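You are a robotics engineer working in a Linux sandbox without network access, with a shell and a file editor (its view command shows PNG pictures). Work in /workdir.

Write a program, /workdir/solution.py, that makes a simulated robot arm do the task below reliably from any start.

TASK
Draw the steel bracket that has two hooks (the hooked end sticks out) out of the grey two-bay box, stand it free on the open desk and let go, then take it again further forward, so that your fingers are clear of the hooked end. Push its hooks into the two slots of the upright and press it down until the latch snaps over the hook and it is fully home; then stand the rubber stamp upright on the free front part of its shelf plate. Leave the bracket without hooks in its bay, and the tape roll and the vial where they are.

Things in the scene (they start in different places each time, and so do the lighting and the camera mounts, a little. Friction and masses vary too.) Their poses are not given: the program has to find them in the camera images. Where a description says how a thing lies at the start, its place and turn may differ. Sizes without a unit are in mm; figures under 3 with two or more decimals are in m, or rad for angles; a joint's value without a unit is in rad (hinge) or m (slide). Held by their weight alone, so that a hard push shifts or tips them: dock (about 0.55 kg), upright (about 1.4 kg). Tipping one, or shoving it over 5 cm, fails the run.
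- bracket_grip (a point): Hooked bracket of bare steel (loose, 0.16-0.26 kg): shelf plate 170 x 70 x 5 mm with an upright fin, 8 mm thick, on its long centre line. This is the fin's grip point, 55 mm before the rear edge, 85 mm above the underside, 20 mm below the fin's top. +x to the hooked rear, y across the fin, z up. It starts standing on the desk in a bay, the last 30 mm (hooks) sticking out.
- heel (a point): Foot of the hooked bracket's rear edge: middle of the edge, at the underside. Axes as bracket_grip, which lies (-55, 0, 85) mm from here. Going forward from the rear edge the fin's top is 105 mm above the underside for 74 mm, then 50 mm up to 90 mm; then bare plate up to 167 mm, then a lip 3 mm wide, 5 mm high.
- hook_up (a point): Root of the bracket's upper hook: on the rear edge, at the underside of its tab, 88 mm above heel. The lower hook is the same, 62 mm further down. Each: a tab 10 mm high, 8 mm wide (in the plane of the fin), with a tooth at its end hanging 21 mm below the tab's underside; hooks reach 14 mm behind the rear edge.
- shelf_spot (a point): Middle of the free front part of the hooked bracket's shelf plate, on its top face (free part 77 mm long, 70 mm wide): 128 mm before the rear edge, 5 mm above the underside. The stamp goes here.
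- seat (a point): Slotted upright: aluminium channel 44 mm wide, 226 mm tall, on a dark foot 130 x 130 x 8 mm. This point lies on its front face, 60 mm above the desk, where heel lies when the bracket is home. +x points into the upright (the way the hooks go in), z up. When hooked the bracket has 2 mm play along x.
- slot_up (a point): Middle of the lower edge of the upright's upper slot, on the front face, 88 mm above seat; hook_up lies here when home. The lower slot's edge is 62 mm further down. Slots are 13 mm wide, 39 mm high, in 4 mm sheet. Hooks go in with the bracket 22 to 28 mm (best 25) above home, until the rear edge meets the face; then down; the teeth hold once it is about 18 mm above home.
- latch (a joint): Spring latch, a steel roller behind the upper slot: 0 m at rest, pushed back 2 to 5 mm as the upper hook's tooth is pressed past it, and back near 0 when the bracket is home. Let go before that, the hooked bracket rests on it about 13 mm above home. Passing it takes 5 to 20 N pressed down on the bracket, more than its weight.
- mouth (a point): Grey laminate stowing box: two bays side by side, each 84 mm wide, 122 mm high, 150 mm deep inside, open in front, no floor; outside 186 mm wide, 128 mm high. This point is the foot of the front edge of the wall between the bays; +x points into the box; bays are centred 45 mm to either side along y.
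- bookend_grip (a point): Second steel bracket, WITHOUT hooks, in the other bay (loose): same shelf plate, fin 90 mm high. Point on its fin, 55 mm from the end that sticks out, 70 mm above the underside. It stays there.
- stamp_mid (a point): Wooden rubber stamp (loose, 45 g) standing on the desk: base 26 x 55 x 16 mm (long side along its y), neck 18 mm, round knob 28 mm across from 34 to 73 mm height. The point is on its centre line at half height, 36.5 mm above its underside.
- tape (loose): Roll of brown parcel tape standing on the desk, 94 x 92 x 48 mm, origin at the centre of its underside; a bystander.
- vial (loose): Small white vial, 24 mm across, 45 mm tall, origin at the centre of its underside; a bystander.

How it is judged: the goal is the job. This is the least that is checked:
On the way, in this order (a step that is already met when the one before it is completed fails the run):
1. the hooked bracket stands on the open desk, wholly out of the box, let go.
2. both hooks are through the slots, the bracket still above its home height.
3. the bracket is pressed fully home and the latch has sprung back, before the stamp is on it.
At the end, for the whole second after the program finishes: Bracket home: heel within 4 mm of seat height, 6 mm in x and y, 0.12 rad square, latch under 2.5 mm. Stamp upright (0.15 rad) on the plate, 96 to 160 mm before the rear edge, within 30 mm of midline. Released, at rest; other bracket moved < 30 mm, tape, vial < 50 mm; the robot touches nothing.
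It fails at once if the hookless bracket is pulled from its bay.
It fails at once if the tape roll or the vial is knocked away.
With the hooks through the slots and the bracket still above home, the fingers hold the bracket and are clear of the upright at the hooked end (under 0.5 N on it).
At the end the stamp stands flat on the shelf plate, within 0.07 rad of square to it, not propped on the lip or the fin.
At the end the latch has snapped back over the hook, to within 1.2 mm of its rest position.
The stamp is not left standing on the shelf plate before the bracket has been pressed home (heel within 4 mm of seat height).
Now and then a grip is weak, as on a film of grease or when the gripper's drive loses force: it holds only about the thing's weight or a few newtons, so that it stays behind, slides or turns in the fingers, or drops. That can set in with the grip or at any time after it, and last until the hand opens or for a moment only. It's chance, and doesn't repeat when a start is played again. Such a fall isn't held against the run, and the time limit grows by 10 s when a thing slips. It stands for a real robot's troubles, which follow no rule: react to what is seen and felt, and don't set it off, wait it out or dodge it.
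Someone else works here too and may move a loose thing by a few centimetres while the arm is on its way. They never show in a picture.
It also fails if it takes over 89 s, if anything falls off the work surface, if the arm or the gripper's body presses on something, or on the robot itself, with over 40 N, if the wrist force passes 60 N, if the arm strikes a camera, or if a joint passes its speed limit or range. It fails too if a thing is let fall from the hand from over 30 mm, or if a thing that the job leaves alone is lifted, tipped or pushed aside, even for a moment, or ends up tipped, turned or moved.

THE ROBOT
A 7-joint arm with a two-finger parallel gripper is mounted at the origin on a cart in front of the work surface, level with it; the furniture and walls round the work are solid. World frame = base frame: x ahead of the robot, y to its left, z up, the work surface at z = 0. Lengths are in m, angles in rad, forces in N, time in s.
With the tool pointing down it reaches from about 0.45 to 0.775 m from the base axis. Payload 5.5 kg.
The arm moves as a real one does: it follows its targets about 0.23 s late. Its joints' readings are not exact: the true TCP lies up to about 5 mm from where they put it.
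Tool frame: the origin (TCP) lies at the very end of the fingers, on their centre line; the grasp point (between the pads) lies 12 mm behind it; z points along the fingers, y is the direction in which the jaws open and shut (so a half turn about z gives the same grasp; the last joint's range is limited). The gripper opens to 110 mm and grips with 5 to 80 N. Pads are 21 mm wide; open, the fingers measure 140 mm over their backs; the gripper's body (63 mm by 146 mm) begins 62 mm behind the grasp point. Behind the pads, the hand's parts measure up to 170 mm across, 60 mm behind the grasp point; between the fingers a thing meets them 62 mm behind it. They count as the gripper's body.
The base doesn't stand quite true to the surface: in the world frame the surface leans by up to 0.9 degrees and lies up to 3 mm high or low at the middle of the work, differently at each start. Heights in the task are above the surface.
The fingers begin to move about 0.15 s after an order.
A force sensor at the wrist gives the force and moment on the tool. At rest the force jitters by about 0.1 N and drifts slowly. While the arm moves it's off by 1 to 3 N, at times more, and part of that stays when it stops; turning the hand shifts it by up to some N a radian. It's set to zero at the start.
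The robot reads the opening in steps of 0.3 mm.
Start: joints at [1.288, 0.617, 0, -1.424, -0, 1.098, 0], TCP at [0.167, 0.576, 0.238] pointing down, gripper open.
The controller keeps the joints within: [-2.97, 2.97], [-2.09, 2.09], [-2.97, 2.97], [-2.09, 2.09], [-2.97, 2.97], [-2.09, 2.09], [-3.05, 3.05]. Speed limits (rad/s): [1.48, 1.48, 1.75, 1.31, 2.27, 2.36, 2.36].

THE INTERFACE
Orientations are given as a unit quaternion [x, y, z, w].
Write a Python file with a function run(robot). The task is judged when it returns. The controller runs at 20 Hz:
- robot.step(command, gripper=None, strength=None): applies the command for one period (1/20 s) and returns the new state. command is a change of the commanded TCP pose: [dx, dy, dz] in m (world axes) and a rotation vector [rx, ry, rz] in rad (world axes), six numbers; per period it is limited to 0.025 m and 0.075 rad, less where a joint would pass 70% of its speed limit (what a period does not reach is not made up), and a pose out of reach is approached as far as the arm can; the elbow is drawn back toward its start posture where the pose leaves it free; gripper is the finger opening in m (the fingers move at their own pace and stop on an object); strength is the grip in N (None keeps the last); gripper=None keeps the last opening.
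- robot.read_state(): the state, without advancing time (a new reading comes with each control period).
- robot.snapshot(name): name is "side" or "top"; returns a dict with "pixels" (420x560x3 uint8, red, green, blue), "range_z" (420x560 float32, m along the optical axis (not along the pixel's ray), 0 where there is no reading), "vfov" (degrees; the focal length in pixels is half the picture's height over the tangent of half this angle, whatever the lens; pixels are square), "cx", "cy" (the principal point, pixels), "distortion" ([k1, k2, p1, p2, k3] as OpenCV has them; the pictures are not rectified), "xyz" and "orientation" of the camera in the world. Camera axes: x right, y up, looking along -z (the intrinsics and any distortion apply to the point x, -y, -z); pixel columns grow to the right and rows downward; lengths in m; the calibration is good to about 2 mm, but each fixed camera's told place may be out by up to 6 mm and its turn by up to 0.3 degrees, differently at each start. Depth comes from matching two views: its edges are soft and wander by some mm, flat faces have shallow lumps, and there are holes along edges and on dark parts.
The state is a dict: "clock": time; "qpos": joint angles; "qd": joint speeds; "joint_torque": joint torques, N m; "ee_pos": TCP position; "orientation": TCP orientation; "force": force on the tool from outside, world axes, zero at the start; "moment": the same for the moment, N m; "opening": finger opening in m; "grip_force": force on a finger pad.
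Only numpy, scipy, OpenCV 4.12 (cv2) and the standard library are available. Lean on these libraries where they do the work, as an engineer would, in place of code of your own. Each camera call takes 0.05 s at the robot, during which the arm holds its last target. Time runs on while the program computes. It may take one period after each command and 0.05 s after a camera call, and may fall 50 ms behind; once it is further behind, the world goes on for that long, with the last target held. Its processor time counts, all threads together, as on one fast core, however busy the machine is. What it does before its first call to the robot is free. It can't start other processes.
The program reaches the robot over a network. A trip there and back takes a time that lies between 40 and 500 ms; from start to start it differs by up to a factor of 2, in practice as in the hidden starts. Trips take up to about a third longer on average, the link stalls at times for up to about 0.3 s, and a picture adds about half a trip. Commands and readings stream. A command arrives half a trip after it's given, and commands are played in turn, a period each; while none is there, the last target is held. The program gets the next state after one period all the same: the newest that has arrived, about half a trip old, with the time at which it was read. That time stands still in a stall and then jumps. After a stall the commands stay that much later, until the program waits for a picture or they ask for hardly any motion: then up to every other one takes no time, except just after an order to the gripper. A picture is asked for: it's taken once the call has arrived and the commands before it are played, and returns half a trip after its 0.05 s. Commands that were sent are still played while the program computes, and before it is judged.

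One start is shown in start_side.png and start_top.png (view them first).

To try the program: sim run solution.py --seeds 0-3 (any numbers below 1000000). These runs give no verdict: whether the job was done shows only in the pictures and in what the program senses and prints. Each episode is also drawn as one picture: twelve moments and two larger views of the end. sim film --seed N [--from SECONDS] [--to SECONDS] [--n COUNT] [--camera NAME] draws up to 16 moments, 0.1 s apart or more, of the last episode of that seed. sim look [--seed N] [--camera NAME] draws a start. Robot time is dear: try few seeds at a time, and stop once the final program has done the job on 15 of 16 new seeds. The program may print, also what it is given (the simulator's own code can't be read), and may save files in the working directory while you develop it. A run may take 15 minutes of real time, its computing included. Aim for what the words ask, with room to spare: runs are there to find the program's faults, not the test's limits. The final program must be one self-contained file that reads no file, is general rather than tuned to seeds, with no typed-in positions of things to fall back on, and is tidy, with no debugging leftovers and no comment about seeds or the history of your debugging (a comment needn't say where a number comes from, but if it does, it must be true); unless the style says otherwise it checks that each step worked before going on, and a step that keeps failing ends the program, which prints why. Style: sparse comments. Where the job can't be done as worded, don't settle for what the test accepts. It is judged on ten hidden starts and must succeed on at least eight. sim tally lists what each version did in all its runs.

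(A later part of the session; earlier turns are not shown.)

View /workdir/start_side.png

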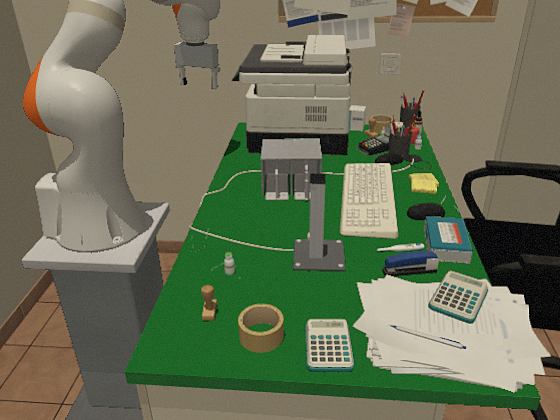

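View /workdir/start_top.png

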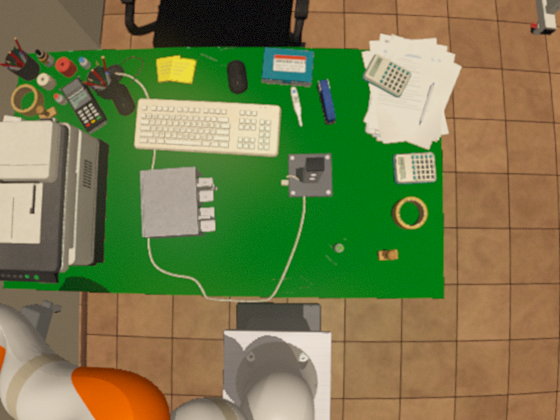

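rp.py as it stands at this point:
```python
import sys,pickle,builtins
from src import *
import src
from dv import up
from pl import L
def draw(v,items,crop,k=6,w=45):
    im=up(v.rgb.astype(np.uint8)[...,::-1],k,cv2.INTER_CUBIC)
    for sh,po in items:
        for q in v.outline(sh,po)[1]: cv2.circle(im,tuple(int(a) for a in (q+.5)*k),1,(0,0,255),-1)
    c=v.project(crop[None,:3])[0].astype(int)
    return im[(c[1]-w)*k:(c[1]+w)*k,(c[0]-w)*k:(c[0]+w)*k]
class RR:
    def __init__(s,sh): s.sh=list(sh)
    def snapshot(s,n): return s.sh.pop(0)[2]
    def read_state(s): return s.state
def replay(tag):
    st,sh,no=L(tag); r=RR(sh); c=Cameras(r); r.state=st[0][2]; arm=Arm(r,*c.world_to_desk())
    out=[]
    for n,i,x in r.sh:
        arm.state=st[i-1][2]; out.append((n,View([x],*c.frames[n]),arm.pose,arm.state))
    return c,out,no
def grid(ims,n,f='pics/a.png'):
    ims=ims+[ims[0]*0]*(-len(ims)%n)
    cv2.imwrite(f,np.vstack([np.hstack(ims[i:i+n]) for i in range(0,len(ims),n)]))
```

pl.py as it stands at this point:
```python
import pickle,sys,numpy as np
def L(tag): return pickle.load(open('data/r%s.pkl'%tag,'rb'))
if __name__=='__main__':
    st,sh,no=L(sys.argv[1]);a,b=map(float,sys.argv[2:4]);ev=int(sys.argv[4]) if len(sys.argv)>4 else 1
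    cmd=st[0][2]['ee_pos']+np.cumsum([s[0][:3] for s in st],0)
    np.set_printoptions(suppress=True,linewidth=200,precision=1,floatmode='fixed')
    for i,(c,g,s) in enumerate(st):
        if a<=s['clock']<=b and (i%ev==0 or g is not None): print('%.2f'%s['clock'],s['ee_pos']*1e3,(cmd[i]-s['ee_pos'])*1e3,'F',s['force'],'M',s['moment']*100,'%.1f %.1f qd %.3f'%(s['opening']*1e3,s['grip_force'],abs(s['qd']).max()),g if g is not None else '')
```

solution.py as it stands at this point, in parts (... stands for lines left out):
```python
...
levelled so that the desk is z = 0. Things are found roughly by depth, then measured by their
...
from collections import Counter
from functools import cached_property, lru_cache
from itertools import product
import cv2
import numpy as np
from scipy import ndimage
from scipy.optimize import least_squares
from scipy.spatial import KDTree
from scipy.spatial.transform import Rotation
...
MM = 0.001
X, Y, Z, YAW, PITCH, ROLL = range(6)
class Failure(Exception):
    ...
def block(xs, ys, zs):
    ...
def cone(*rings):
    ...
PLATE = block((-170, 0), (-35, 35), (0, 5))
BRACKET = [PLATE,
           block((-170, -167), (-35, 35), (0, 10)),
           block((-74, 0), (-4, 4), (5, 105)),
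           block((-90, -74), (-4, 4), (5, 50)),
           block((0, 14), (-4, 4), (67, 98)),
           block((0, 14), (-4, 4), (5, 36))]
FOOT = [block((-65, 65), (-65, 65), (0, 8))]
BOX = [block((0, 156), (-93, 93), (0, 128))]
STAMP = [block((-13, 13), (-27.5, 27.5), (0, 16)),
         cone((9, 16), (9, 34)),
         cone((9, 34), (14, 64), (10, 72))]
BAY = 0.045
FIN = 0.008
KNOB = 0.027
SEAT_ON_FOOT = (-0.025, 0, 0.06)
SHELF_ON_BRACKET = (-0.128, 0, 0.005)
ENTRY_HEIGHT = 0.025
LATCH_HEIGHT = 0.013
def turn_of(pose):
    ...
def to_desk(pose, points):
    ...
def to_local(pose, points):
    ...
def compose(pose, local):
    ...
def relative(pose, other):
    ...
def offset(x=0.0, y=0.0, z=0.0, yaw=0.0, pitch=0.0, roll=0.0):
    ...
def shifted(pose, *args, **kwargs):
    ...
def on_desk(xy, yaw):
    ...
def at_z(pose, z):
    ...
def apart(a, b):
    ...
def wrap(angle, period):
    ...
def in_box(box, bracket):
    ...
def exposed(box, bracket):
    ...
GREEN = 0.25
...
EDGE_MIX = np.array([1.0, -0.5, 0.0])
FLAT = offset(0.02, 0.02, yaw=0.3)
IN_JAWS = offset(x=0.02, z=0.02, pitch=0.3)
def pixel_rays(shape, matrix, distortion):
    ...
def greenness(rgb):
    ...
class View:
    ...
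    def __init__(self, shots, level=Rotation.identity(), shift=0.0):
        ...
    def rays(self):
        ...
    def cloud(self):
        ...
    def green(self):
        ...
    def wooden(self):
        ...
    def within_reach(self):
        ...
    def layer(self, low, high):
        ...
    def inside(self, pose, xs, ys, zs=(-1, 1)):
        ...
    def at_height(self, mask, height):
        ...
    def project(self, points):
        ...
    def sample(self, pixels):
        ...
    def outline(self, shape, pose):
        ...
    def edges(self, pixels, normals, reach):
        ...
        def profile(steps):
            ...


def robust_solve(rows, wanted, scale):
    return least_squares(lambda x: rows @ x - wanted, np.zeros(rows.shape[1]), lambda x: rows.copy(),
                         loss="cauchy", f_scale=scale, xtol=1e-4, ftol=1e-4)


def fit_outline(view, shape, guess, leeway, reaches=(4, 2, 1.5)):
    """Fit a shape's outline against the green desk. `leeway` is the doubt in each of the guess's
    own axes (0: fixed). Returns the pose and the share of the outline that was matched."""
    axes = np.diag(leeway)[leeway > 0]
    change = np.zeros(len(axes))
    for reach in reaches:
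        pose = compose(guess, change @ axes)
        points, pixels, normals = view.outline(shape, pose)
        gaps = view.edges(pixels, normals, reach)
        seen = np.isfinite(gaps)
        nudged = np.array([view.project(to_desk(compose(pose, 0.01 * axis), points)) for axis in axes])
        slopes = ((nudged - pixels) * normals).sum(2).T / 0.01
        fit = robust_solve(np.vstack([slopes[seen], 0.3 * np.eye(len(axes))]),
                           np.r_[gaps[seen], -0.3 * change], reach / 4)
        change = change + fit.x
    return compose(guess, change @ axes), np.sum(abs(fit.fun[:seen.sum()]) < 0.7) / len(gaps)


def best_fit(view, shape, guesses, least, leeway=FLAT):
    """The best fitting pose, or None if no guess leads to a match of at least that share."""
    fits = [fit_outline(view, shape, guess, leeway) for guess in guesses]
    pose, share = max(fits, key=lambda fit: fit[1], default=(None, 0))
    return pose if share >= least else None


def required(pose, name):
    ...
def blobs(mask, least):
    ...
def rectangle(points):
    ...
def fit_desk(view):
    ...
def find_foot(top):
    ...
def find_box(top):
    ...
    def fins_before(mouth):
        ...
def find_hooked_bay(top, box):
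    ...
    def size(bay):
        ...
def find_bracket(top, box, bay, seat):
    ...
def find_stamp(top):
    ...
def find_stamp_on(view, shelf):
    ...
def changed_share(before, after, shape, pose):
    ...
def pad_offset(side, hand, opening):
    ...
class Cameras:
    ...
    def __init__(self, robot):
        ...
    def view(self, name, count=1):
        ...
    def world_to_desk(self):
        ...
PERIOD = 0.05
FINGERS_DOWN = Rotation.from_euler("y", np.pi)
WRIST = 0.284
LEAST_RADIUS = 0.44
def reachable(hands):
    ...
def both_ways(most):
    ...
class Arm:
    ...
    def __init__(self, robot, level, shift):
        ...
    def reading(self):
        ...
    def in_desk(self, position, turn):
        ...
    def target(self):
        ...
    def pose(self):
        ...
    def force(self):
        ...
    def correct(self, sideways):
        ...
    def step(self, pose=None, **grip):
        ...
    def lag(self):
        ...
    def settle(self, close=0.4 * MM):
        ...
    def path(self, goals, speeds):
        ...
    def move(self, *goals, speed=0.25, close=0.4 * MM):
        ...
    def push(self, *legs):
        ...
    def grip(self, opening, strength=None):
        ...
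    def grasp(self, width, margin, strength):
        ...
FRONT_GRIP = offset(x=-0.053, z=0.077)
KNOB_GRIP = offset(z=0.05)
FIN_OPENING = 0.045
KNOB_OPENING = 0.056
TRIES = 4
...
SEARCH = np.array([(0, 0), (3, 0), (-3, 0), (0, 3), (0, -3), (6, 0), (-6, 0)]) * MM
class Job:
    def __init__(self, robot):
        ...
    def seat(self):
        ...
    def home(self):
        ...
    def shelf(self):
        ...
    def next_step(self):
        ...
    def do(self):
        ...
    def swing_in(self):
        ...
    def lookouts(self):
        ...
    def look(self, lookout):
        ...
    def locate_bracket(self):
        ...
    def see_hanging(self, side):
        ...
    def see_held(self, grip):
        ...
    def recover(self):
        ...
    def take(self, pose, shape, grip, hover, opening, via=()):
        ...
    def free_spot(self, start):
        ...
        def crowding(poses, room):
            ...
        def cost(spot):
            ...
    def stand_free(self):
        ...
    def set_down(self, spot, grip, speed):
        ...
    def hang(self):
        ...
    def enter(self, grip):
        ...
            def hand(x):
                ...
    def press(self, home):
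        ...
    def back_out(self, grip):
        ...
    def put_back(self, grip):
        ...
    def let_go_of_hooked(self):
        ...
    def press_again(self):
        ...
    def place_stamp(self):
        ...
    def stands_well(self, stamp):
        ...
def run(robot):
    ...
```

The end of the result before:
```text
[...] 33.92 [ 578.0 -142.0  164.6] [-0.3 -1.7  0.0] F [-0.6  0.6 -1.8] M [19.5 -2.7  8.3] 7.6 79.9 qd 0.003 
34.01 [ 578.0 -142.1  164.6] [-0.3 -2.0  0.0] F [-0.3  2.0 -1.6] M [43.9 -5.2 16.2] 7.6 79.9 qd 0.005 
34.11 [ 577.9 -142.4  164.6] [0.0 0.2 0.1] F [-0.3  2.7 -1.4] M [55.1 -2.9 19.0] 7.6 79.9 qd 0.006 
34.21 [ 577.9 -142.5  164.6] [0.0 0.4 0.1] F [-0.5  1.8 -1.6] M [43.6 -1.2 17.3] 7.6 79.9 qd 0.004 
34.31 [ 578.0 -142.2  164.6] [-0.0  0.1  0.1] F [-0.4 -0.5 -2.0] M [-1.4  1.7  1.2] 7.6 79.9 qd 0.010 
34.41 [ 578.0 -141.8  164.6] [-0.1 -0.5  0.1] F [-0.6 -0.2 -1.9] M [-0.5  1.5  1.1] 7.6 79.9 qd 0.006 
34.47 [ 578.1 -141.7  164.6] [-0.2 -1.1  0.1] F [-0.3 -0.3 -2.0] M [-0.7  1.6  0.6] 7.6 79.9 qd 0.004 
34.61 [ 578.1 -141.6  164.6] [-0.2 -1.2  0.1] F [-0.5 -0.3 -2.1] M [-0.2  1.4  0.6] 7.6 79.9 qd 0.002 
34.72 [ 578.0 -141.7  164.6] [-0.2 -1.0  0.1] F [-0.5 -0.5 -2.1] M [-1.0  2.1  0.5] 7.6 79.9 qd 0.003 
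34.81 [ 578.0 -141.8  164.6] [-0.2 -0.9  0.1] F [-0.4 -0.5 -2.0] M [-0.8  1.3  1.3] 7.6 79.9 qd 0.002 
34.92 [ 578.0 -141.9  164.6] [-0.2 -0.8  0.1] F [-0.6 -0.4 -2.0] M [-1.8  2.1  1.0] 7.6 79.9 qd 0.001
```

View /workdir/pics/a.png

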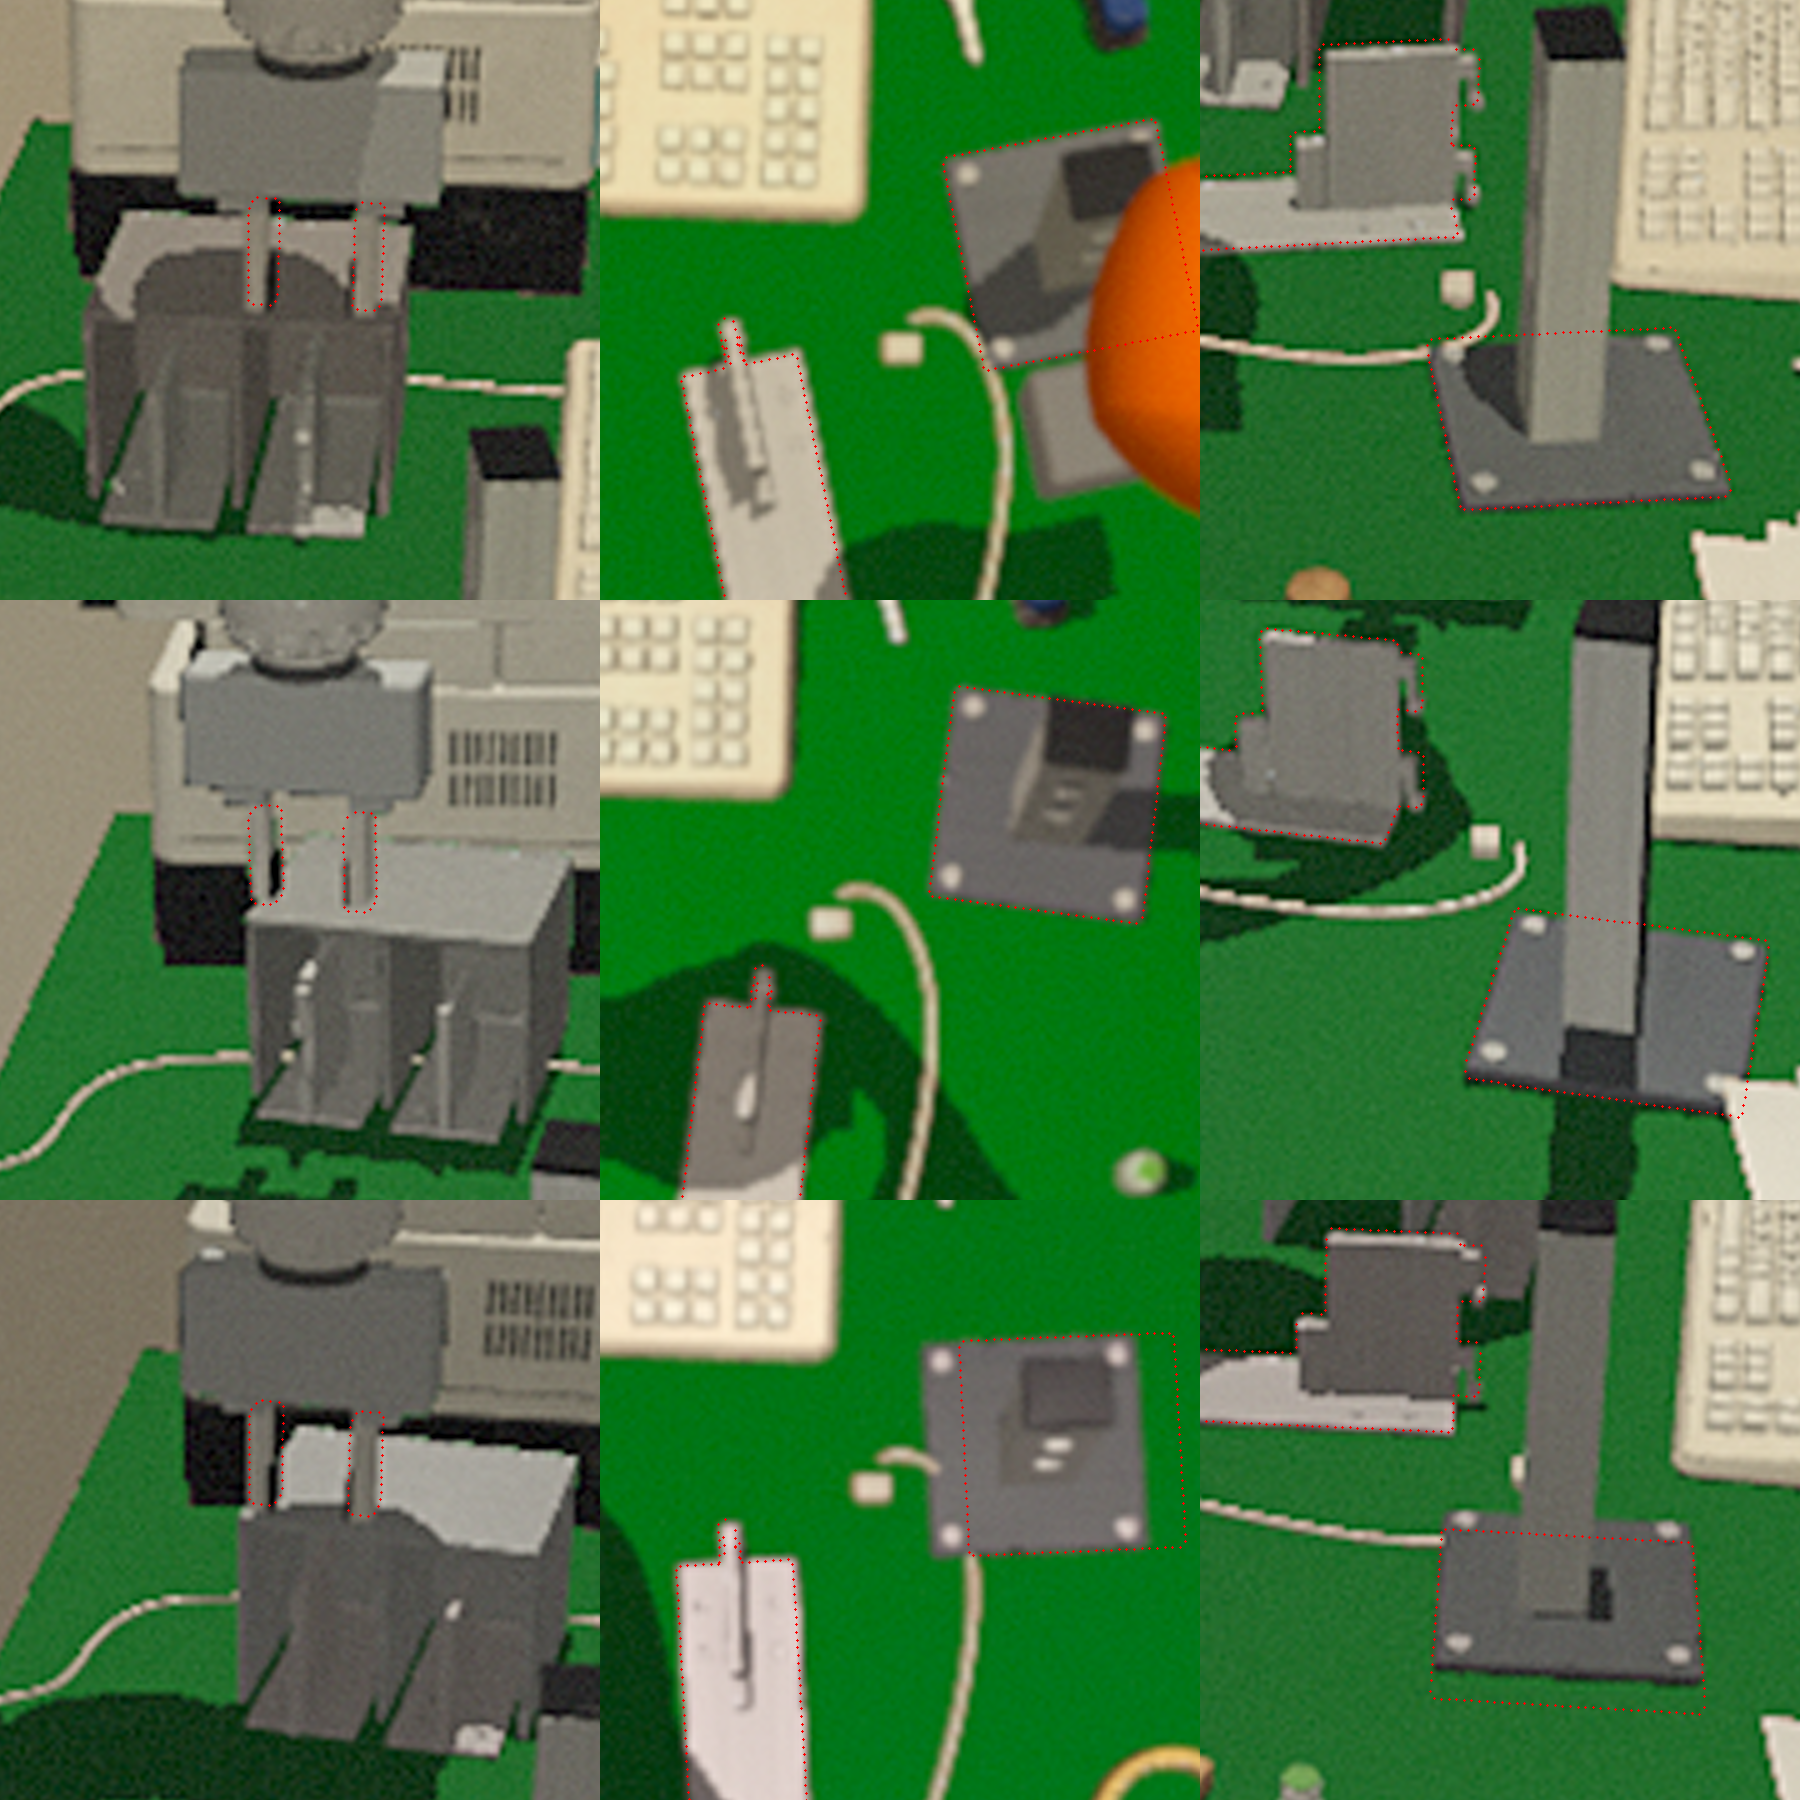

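```bash
cd /workdir; cat > t9.py <<'E'
from rp import *
ims=[]
for tag,i in (('38813',5),('40511',2),('37000',2),('36767',2)):
    c,out,no=replay(tag)
    top=out[i][1]; bay=find_hooked_bay(c.first_top,c.box)
    b=find_bracket(top,c.box,bay,shifted(c.foot,*SEAT_ON_FOOT))
    ims.append(draw(top,[(BRACKET,b)],shifted(b,-.08),11,40))
    pts,px,nr=top.outline([PLATE],b);g=top.edges(px,nr,2)
    for sgn in (1,-1):
        m=(pts[:,1]*sgn>.0349);o=np.argsort(pts[m,0]);print(sgn,np.round(g[m][o][::2],1))
    for mix in ([1,0,0],[1,-.5,0],[1,-1,0]):
        src.EDGE_MIX=np.array(mix,float);print(mix,np.round(relative(b,fit_outline(top,BRACKET,b,FLAT)[0])*1e3,1))
    src.EDGE_MIX=np.array([1,-.5,0])
grid(ims,2)
E
python3 t9.py | grep -v 'fit\|bays'
```

View /workdir/pics/a.png

```text
1 [0.9 1.2 1.1 1.3 1.2 1.2 1.1 0.8 1.4 1.3 1.1 1.4 1.2 1.4 1.4 1.2 1.4 1.2
 1.4]
-1 [0.1 0.  0.1 0.1 0.1 0.1 0.  0.3 0.1 0.1 0.2 0.1 0.3 0.1 0.3 0.3 0.2 0.2
 0.2]
[1, 0, 0] [0.5 0.8 0.  1.4 0.  0. ]
[1, -0.5, 0] [ 0. -0.  0. -0.  0.  0.]
[1, -1, 0] [-0.7 -1.1  0.  -2.5  0.   0. ]
1 [-0.3  0.1  0.3  0.2  0.1  0.3  0.1  0.3  0.2  0.1  0.3  0.1  0.3  0.1
  0.2  0.3  0.1  0.3  0.1]
-1 [0.8 1.1 1.  1.  1.1 0.7 1.2 1.2 1.2 1.3 1.2 1.4 1.3 1.2 1.4 1.2 1.4 1.3
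 1.3]
[1, 0, 0] [ 0.4 -0.6  0.   0.4  0.   0. ]
[1, -0.5, 0] [-0. -0.  0.  0.  0.  0.]
[1, -1, 0] [-0.6 -4.1  0.  -4.8  0.   0. ]
1 [0.9 1.2 1.4 1.1 1.2 1.3 0.9 1.1 0.6 0.8 0.7 0.5 0.8 0.3 0.6 0.3 0.3 0.5
 0.1]
-1 [-0.3  0.2  0.1  0.3  0.4  0.1  0.6  0.4  0.4  0.7  0.5  0.7  0.4  0.6
  0.8  0.6  0.9  0.8  0.9]
[1, 0, 0] [ 0.3 -0.3  0.  -7.5  0.   0. ]
[1, -0.5, 0] [-0.   0.   0.  -0.2  0.   0. ]
[1, -1, 0] [ -0.4   0.9   0.  -19.5   0.    0. ]
1 [ 0.1  0.2  0.3  0.2  0.5 -0.   0.2  0.3  0.1  0.   0.3  0.3  0.4  0.3
  0.2  0.1 -0.   0.3  0.1]
-1 [0.6 1.  0.8 0.9 0.7 0.9 1.  1.1 1.2 1.  1.1 1.  1.1 1.3 1.4 1.5 1.3 1.3
 1.2]
[1, 0, 0] [ 0.4 -0.6  0.   6.1  0.   0. ]
[1, -0.5, 0] [-0.   0.   0.   0.1  0.   0. ]
[1, -1, 0] [-0.7  0.7  0.  -0.6  0.   0. ]
```

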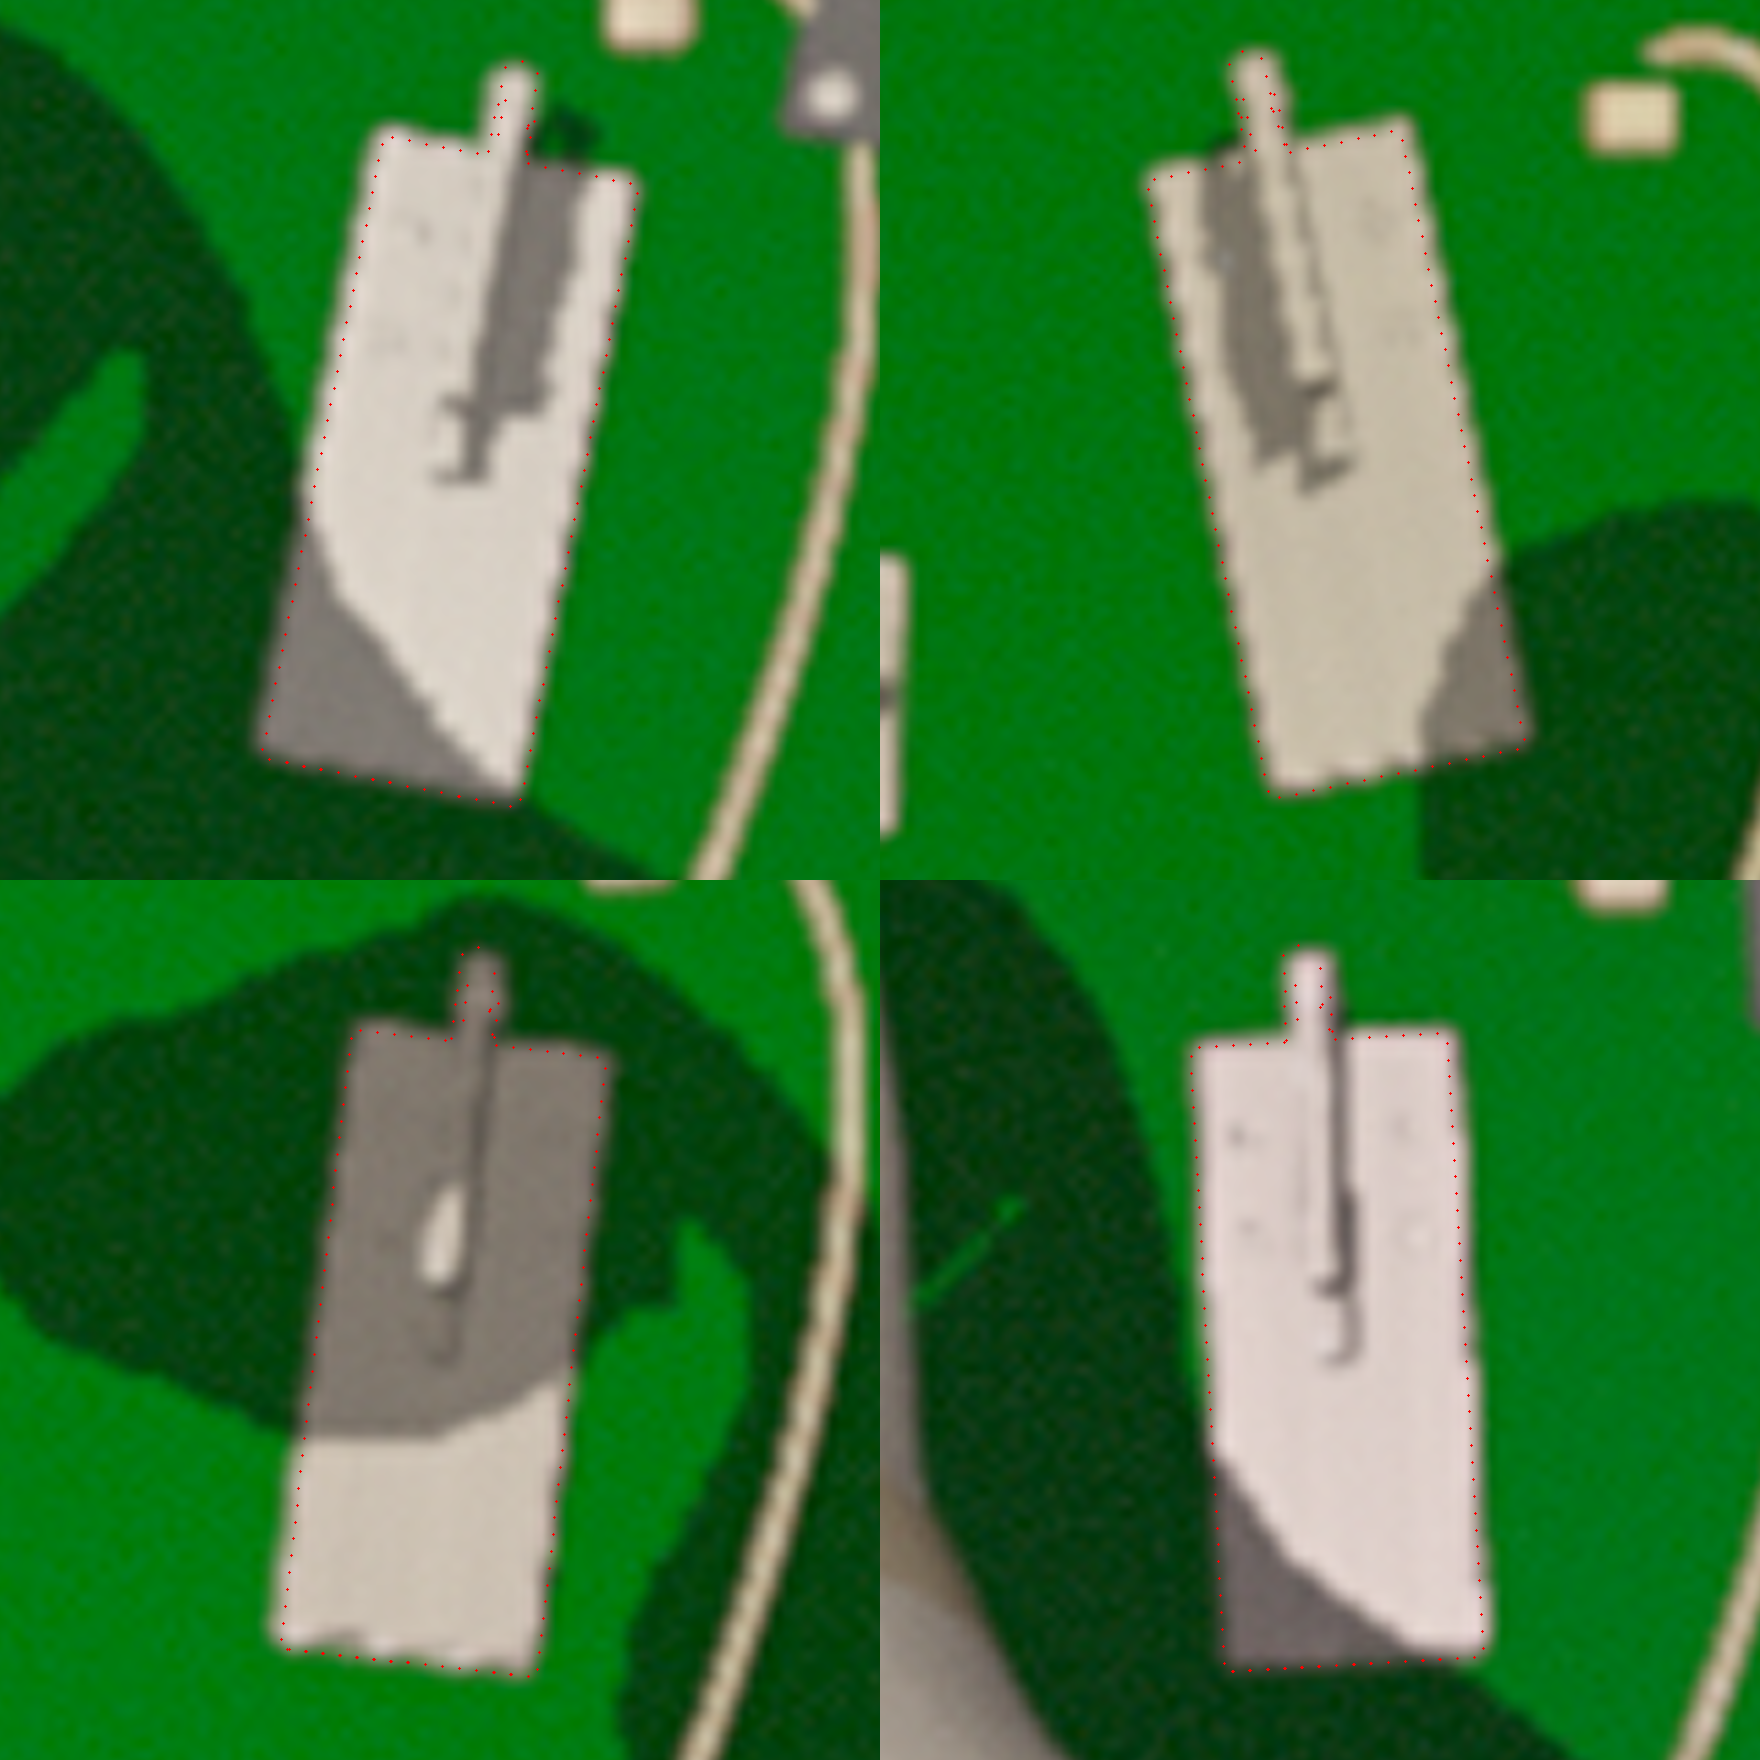

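```bash
cd /workdir; cat > t10.py <<'E'
from rp import *
src.print=lambda *a:None
def gaps(v,sh,p):
    pts,px,nr=v.outline(sh,p);g=v.edges(px,nr,2.5)
    return [np.nanmedian(g[m]).round(2) for m in(nr[:,0]>.8,nr[:,0]<-.8,nr[:,1]>.8,nr[:,1]<-.8)]
for tag,i in (('38813',5),('40511',2),('37000',2),('36767',2)):
    c,out,no=replay(tag)
    top=out[i][1]; bay=find_hooked_bay(c.first_top,c.box)
    b=find_bracket(top,c.box,bay,shifted(c.foot,*SEAT_ON_FOOT))
    print(tag,'plate',np.array(gaps(top,[PLATE],b)),'foot',np.array(gaps(c.first_top,FOOT,c.foot)),'box',np.array(gaps(c.first_top,BOX,c.box)))
    print('   side foot',np.array(gaps(c.first_side,FOOT,c.foot)),'stamp',np.array(gaps(c.first_side,STAMP,find_stamp(c.first_top))), 'plate',np.array(gaps(out[i+2][1],[PLATE],b)))
E
python3 t10.py 2>&1 | grep -v Warn
```

```text
38813 plate [0.14 1.23 0.06 0.96] foot [0.14 0.2  0.11 0.11] box [0.33 0.03 0.14 0.2 ]
   side foot [-0.23 -0.43 -0.18 -0.96] stamp [-0.48  0.23 -0.84 -0.13] plate [ 0.73  0.16 -0.4   0.04]
40511 plate [1.23 0.18 0.04 1.26] foot [0.19 0.32 0.19 0.2 ] box [0.37 0.02 0.18 1.  ]
   side foot [-0.35 -0.28 -0.05 -1.14] stamp [-1.15  0.8  -1.01 -0.14] plate [ 1.1  -0.87  0.94 -1.08]
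37000 plate [0.51 0.71 0.09 1.  ] foot [ 0.18  0.25 -0.1  -0.18] box [0.11 0.02 0.25 0.66]
   side foot [-0.26 -0.38 -0.1  -0.9 ] stamp [-1.05  0.42 -0.54 -0.48] plate [ 0.59  0.11  0.34 -0.12]
36767 plate [1.08 0.22 0.1  0.89] foot [0.14 0.2  0.12 0.11] box [0.54 0.05 0.19 0.93]
   side foot [-0.16 -0.14 -0.03 -1.21] stamp [-0.29 -0.04 -0.06 -0.78] plate [ 0.37  0.2   0.5  -0.76]
```

```bash
cd /workdir; python3 - <<'E'
s=open('src.py').read()
a=s.index("def fit_outline");b=s.index("def best_fit")
s=s[:a]+'''def fit_outline(view, shape, guess, leeway, reaches=(4, 2, 1.5)):
    """Fit a shape's outline against the green desk. `leeway` is the doubt in each of the guess's
    own axes (0: fixed). Returns the pose and the share of the outline that was matched."""
    axes = np.diag(leeway)[leeway > 0]
    change = np.zeros(len(axes))
    for reach in reaches:
        pose = compose(guess, change @ axes)
        points, pixels, normals = view.outline(shape, pose)
        gaps = view.edges(pixels, normals, reach)
        seen = np.isfinite(gaps)
        nudged = [view.project(to_desk(compose(pose, 0.01 * axis), points)) for axis in axes]
        slopes = ((np.array(nudged) - pixels) * normals).sum(2).T / 0.01
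        # The last unknown is a swell all round: bright things look larger than they are.
        rows = np.vstack([np.c_[slopes, np.full(len(gaps), 0.2)][seen], 0.3 * np.eye(len(axes) + 1)])
        fit = robust_solve(rows, np.r_[gaps[seen], -0.3 * change, 0], max(reach / 4, 0.5))
        change = change + fit.x[:-1]
    return compose(guess, change @ axes), np.sum(abs(fit.fun[:seen.sum()]) < 0.7) / len(gaps)


'''+s[b:]
open('src.py','w').write(s)
E
cat > t11.py <<'E'
from rp import *
src.print=lambda *a:None
np.set_printoptions(suppress=True,precision=1,linewidth=200)
def corr(v,D,f):
    import copy; v=copy.copy(v)
    R=(turn_of(f)*turn_of(D).inv()); v.eye=to_desk(f,to_local(D,v.eye)); v.turn=R.as_matrix()@v.turn; return v
for tag,i,j in (('38813',5,11),('40511',2,6),('37000',2,6),('36767',2,6)):
    c,out,no=replay(tag)
    top=out[i][1]; bay=find_hooked_bay(c.first_top,c.box)
    b=find_bracket(top,c.box,bay,shifted(c.foot,*SEAT_ON_FOOT)); f=find_foot(top) if tag!='40511' else c.foot
    spot=[np.array(n[1][1])/1e3 for n in no if n[1][0]=='spot'][0]
    print(tag,'miss',relative(spot,b)*1e3,fit_outline(top,BRACKET,b,FLAT)[1])
    st=find_stamp(c.first_top)
    def loc(sh,p,f0): return [to_local(f0,to_desk(p,x)) for x in sh]
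    col=[block((-25,7),(-22,22),(8,226))]
    opts={'none':None,
      'start':(c.first_side,FOOT+col+loc(BOX,c.box,c.foot)+loc(STAMP,st,c.foot),c.foot),
      'park':(out[i+2][1],FOOT+loc(BRACKET,b,f),f),
      'parkall':(out[i+2][1],FOOT+col+loc(BRACKET,b,f)+loc(BOX,c.box,f)+loc(STAMP,st,f),f)}
    for k,o in opts.items():
        D=f0=c.foot
        if o: f0=o[2];D,sh=fit_outline(o[0],o[1],f0,offset(.01,.01,.01,.004,.004,.004))
        sd=corr(out[i+2][1],D,f0); sv=corr(out[j][1],D,f0)
        rd=shifted(c.foot if tag!='37000' else f,*SEAT_ON_FOOT);rd=shifted(rd,-.028 if tag!='38813' else -.02,0,.025)
        print('  ',k,relative(f0,D)*1e3,'parked',relative(b,fit_outline(sd,BRACKET,b,IN_JAWS)[0])[[0,2,4]]*1e3,'ready',relative(rd,fit_outline(sv,BRACKET,rd,IN_JAWS)[0])[[0,2,4]]*1e3)
E
python3 t11.py
```

```text
38813 miss [9.3 5.9 0.  9.2 0.  0. ] 0.9565217391304348
   none [0. 0. 0. 0. 0. 0.] parked [-0.4  0.9 -0.7] ready [-35.1  11.7 305.3]
   start [ -0.2  -0.7  -0.6  -1.9 -12.4 -33.6] parked [-1.   5.9 15.2] ready [  26.5    9.1 -274.4]
   park [ 0.6 -4.5  3.5  1.1  5.4 -7.4] parked [ 0.3  0.5 -4.4] ready [  4.6   5.7 -75.9]
   parkall [-0.9 -0.4  0.8 -3.2 -0.  -2.8] parked [ 0.1  0.4 -1.7] ready [  29.7   11.7 -310.3]
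40511 miss [4.3 7.8 0.  0.7 0.  0. ] 0.9788732394366197
   none [0. 0. 0. 0. 0. 0.] parked [ 0.8 -0.8 -3.7] ready [ 2.3 -3.2 -6.3]
   start [ 0.4  2.4 -1.7 -1.6 -2.3 -7.7] parked [ 0.4  0.7 -0.5] ready [ 2.6 -3.7 -4.4]
   park [ 0.5  2.1 -1.2  0.2  3.6 -9.1] parked [ 0.5  0.5 -5.1] ready [ 1.9 -4.3 -8.6]
   parkall [ 0.4  2.7 -1.8 -1.3 -0.9 -6.6] parked [ 0.5  0.4 -1.9] ready [ 2.5 -3.7 -6. ]
37000 miss [6.3 7.9 0.  8.4 0.  0. ] 0.9333333333333333
   none [0. 0. 0. 0. 0. 0.] parked [-0.6 -0.9  7.2] ready [ 0.3 -1.7  3.1]
   start [-0.9  0.6 -0.7 -2.4 -3.7 -8.6] parked [-0.5  0.5 11.2] ready [ 1.  -2.2  7.2]
   park [ -1.3   5.   -4.1   5.1  12.  -11.8] parked [ 0.   0.1 -0.3] ready [-1.1 -2.4 -4.2]
   parkall [-1.9  3.5 -2.6 -2.8 -0.4 -3.1] parked [-0.2 -0.4  6.3] ready [ 1.2 -1.7  2.4]
36767 miss [1.8 4.1 0.  7.2 0.  0. ] 0.9333333333333333
   none [0. 0. 0. 0. 0. 0.] parked [-1.  -0.4  2.7] ready [ 0.5 -2.5 -2.6]
   start [-0.1 -1.6  0.7  1.1 10.8 -4.4] parked [-0.6 -0.1 -7. ] ready [ -0.2  -2.8 -12.8]
   park [ -0.6  -8.3   5.6   1.5   9.6 -14.9] parked [ 0.3  0.6 -4.4] ready [  0.9  -4.1 -11.8]
   parkall [-0.1 -5.2  2.8  1.8 10.8 -8.5] parked [-0.3  0.5 -6.1] ready [  0.1  -2.8 -13.2]
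```

```bash
cd /workdir; python3 pl.py 36767 39 45 3 | cut -c1-120; sim film --seed 3 --from 28 --to 44.3 --n 12
```

```text
39.04 [ 532.3 -149.3  152.6] [ 3.7 11.3  5.6] F [-0.4 -1.2 -0.8] M [-2.2  4.2  1.1] 7.6 79.7 qd 0.089 
39.20 [ 534.4 -142.2  156.6] [1.6 4.3 1.5] F [ 0.4 -0.2 -1.0] M [3.8 0.9 1.4] 7.6 79.7 qd 0.066 
39.34 [ 535.5 -139.2  157.6] [0.5 1.3 0.5] F [ 0.6  0.1 -1.8] M [2.9 1.4 1.1] 7.6 79.7 qd 0.034 
39.49 [ 535.8 -138.1  158.0] [0.2 0.2 0.2] F [ 0.2 -0.0 -2.0] M [1.2 2.0 0.4] 7.6 79.7 qd 0.019 
39.94 [ 536.0 -137.7  158.1] [-3.4 -0.8 -0.7] F [ 0.0 -0.4 -1.7] M [0.5 2.6 0.1] 7.6 79.7 qd 0.004 
40.09 [ 535.1 -137.9  157.9] [-12.9   3.3  -2.5] F [ 0.6 -0.6 -2.0] M [ 0.4 -2.0  1.1] 7.6 79.7 qd 0.048 
40.24 [ 529.6 -137.3  156.7] [-13.7  19.2  -1.8] F [ 0.1 -0.6 -2.2] M [-5.2 -2.8  1.0] 7.6 79.7 qd 0.089 
40.40 [ 521.9 -129.3  155.5] [-10.8  30.0  -0.6] F [ 0.3 -1.0 -2.1] M [-4.3 -3.9  0.4] 7.6 79.7 qd 0.158 
40.54 [ 516.4 -115.6  155.0] [-10.2  35.2  -0.2] F [-0.5 -0.6 -1.9] M [-0.8 -6.0  0.6] 7.6 79.7 qd 0.196 
40.69 [511.4 -98.0 154.9] [-9.9 36.5 -0.1] F [-0.6 -0.6 -1.6] M [ 3.3 -6.5  0.5] 7.6 79.7 qd 0.216 
40.84 [506.5 -79.5 154.8] [-7.7 36.8 -1.3] F [ 0.5  0.6 -0.6] M [ 3.2 -6.3  0.9] 7.6 79.7 qd 0.227 
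40.99 [502.2 -60.7 154.4] [-1.2 36.7 -5.2] F [ 0.2 -0.7 -1.1] M [ 1.9 -4.1  1.2] 7.6 79.7 qd 0.235 
41.10 [500.7 -47.2 153.2] [ 3.7 41.7 -8.9] F [-0.8 -0.7 -1.3] M [ 3.4 -3.5 -0.0] 7.6 79.7 qd 0.239 
41.29 [501.9 -24.2 148.9] [ 5.9 37.2 -9.4] F [ 0.6 -0.8 -1.1] M [ 5.9 -5.8  0.2] 7.6 79.7 qd 0.207 
41.44 [504.4  -7.9 144.9] [  6.9  39.5 -10.4] F [-1.1 -2.0 -2.0] M [ 0.9 -6.1  1.4] 7.6 79.7 qd 0.219 
41.59 [507.5   9.7 140.3] [  7.2  40.4 -10.7] F [ 0.6  0.2 -1.6] M [ 2.1 -6.8  0.9] 7.6 79.7 qd 0.230 
41.74 [510.9  28.0 135.4] [  7.3  40.6 -10.8] F [-0.5 -1.2 -2.4] M [ 1.5 -6.3  2.0] 7.6 79.7 qd 0.233 
41.90 [514.5  47.5 130.2] [  6.3  35.0 -14.3] F [-0.3 -0.9 -1.4] M [ 2.1 -6.5  0.9] 7.6 79.7 qd 0.231 
42.04 [517.7  64.5 125.1] [  3.9  20.9 -26.5] F [ 0.0 -0.3 -1.0] M [ 6.2 -7.9  0.7] 7.6 79.7 qd 0.206 
42.20 [520.2  78.1 115.1] [  1.6   7.2 -32.6] F [ 0.2  0.6 -1.6] M [ 8.6 -7.9  0.9] 7.6 79.7 qd 0.181 
42.35 [521.3  83.4 100.2] [  0.5   2.0 -21.9] F [-0.6  0.2 -1.9] M [ 5.2 -7.9  0.0] 7.6 79.7 qd 0.201 
42.49 [521.6  84.9  87.5] [ 0.2  0.5 -9.2] F [-0.3 -0.5 -2.9] M [ 3.5 -7.4  0.5] 7.6 79.7 qd 0.127 
42.64 [521.7  85.3  81.0] [ 0.1  0.0 -2.8] F [-0.2 -0.1 -2.0] M [ 2.3 -7.7  0.7] 7.6 79.7 qd 0.044 
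42.79 [521.8  85.4  78.9] [ 0.0 -0.1 -0.9] F [ 0.2 -0.5 -1.8] M [ 2.6 -6.7  1.2] 7.6 79.7 qd 0.013 
42.94 [521.8  85.5  78.4] [ 0.0 -0.1 -1.7] F [-0.1 -0.3 -1.9] M [ 1.8 -6.2  0.3] 7.6 79.7 qd 0.010 
43.09 [521.8  85.5  77.9] [ 0.0 -0.1 -2.7] F [ 0.1 -0.3 -2.0] M [ 1.9 -7.8  1.3] 7.6 79.7 qd 0.011 
43.24 [521.9  85.5  76.8] [ 0.0 -0.1 -3.1] F [ 0.3 -0.6 -1.6] M [ 2.4 -6.7  0.8] 7.6 79.7 qd 0.016 
43.39 [521.9  85.5  75.4] [ 0.0 -0.1 -3.2] F [-0.3 -0.7 -1.7] M [ 2.3 -6.5  0.7] 7.6 79.7 qd 0.017 
43.54 [521.9  85.5  74.0] [ 0.0 -0.1 -3.2] F [ 0.3 -0.2 -1.8] M [ 2.6 -7.1  0.7] 7.6 79.7 qd 0.018 
43.69 [521.9  85.5  72.5] [ 0.1 -0.1 -3.3] F [-0.2 -0.6 -2.0] M [ 2.4 -6.9  0.9] 7.6 79.7 qd 0.019 
43.84 [521.9  85.5  71.0] [ 0.1 -0.1 -3.3] F [-0.2 -0.4 -2.0] M [ 2.2 -6.8  0.7] 7.6 79.7 qd 0.019 
43.99 [522.0  85.5  69.5] [ 0.1 -0.1 -3.3] F [-0.3 -0.5 -1.8] M [ 3.0 -6.5  0.1] 7.6 79.7 qd 0.018 
44.14 [522.0  85.5  68.0] [ 0.0 -0.1 -2.8] F [-0.1 -0.2 -2.0] M [ 2.7 -7.0  0.6] 7.6 79.7 qd 0.019 
44.29 [522.3  85.6  67.4] [-0.3 -0.2  0.2] F [-13.6  -1.6  57.5] M [-60.8 253.7  -5.8] 7.6 79.9 qd 0.007 
picture: /workdir/pics/part_0_3.png
```

View /workdir/pics/part_0_3.png

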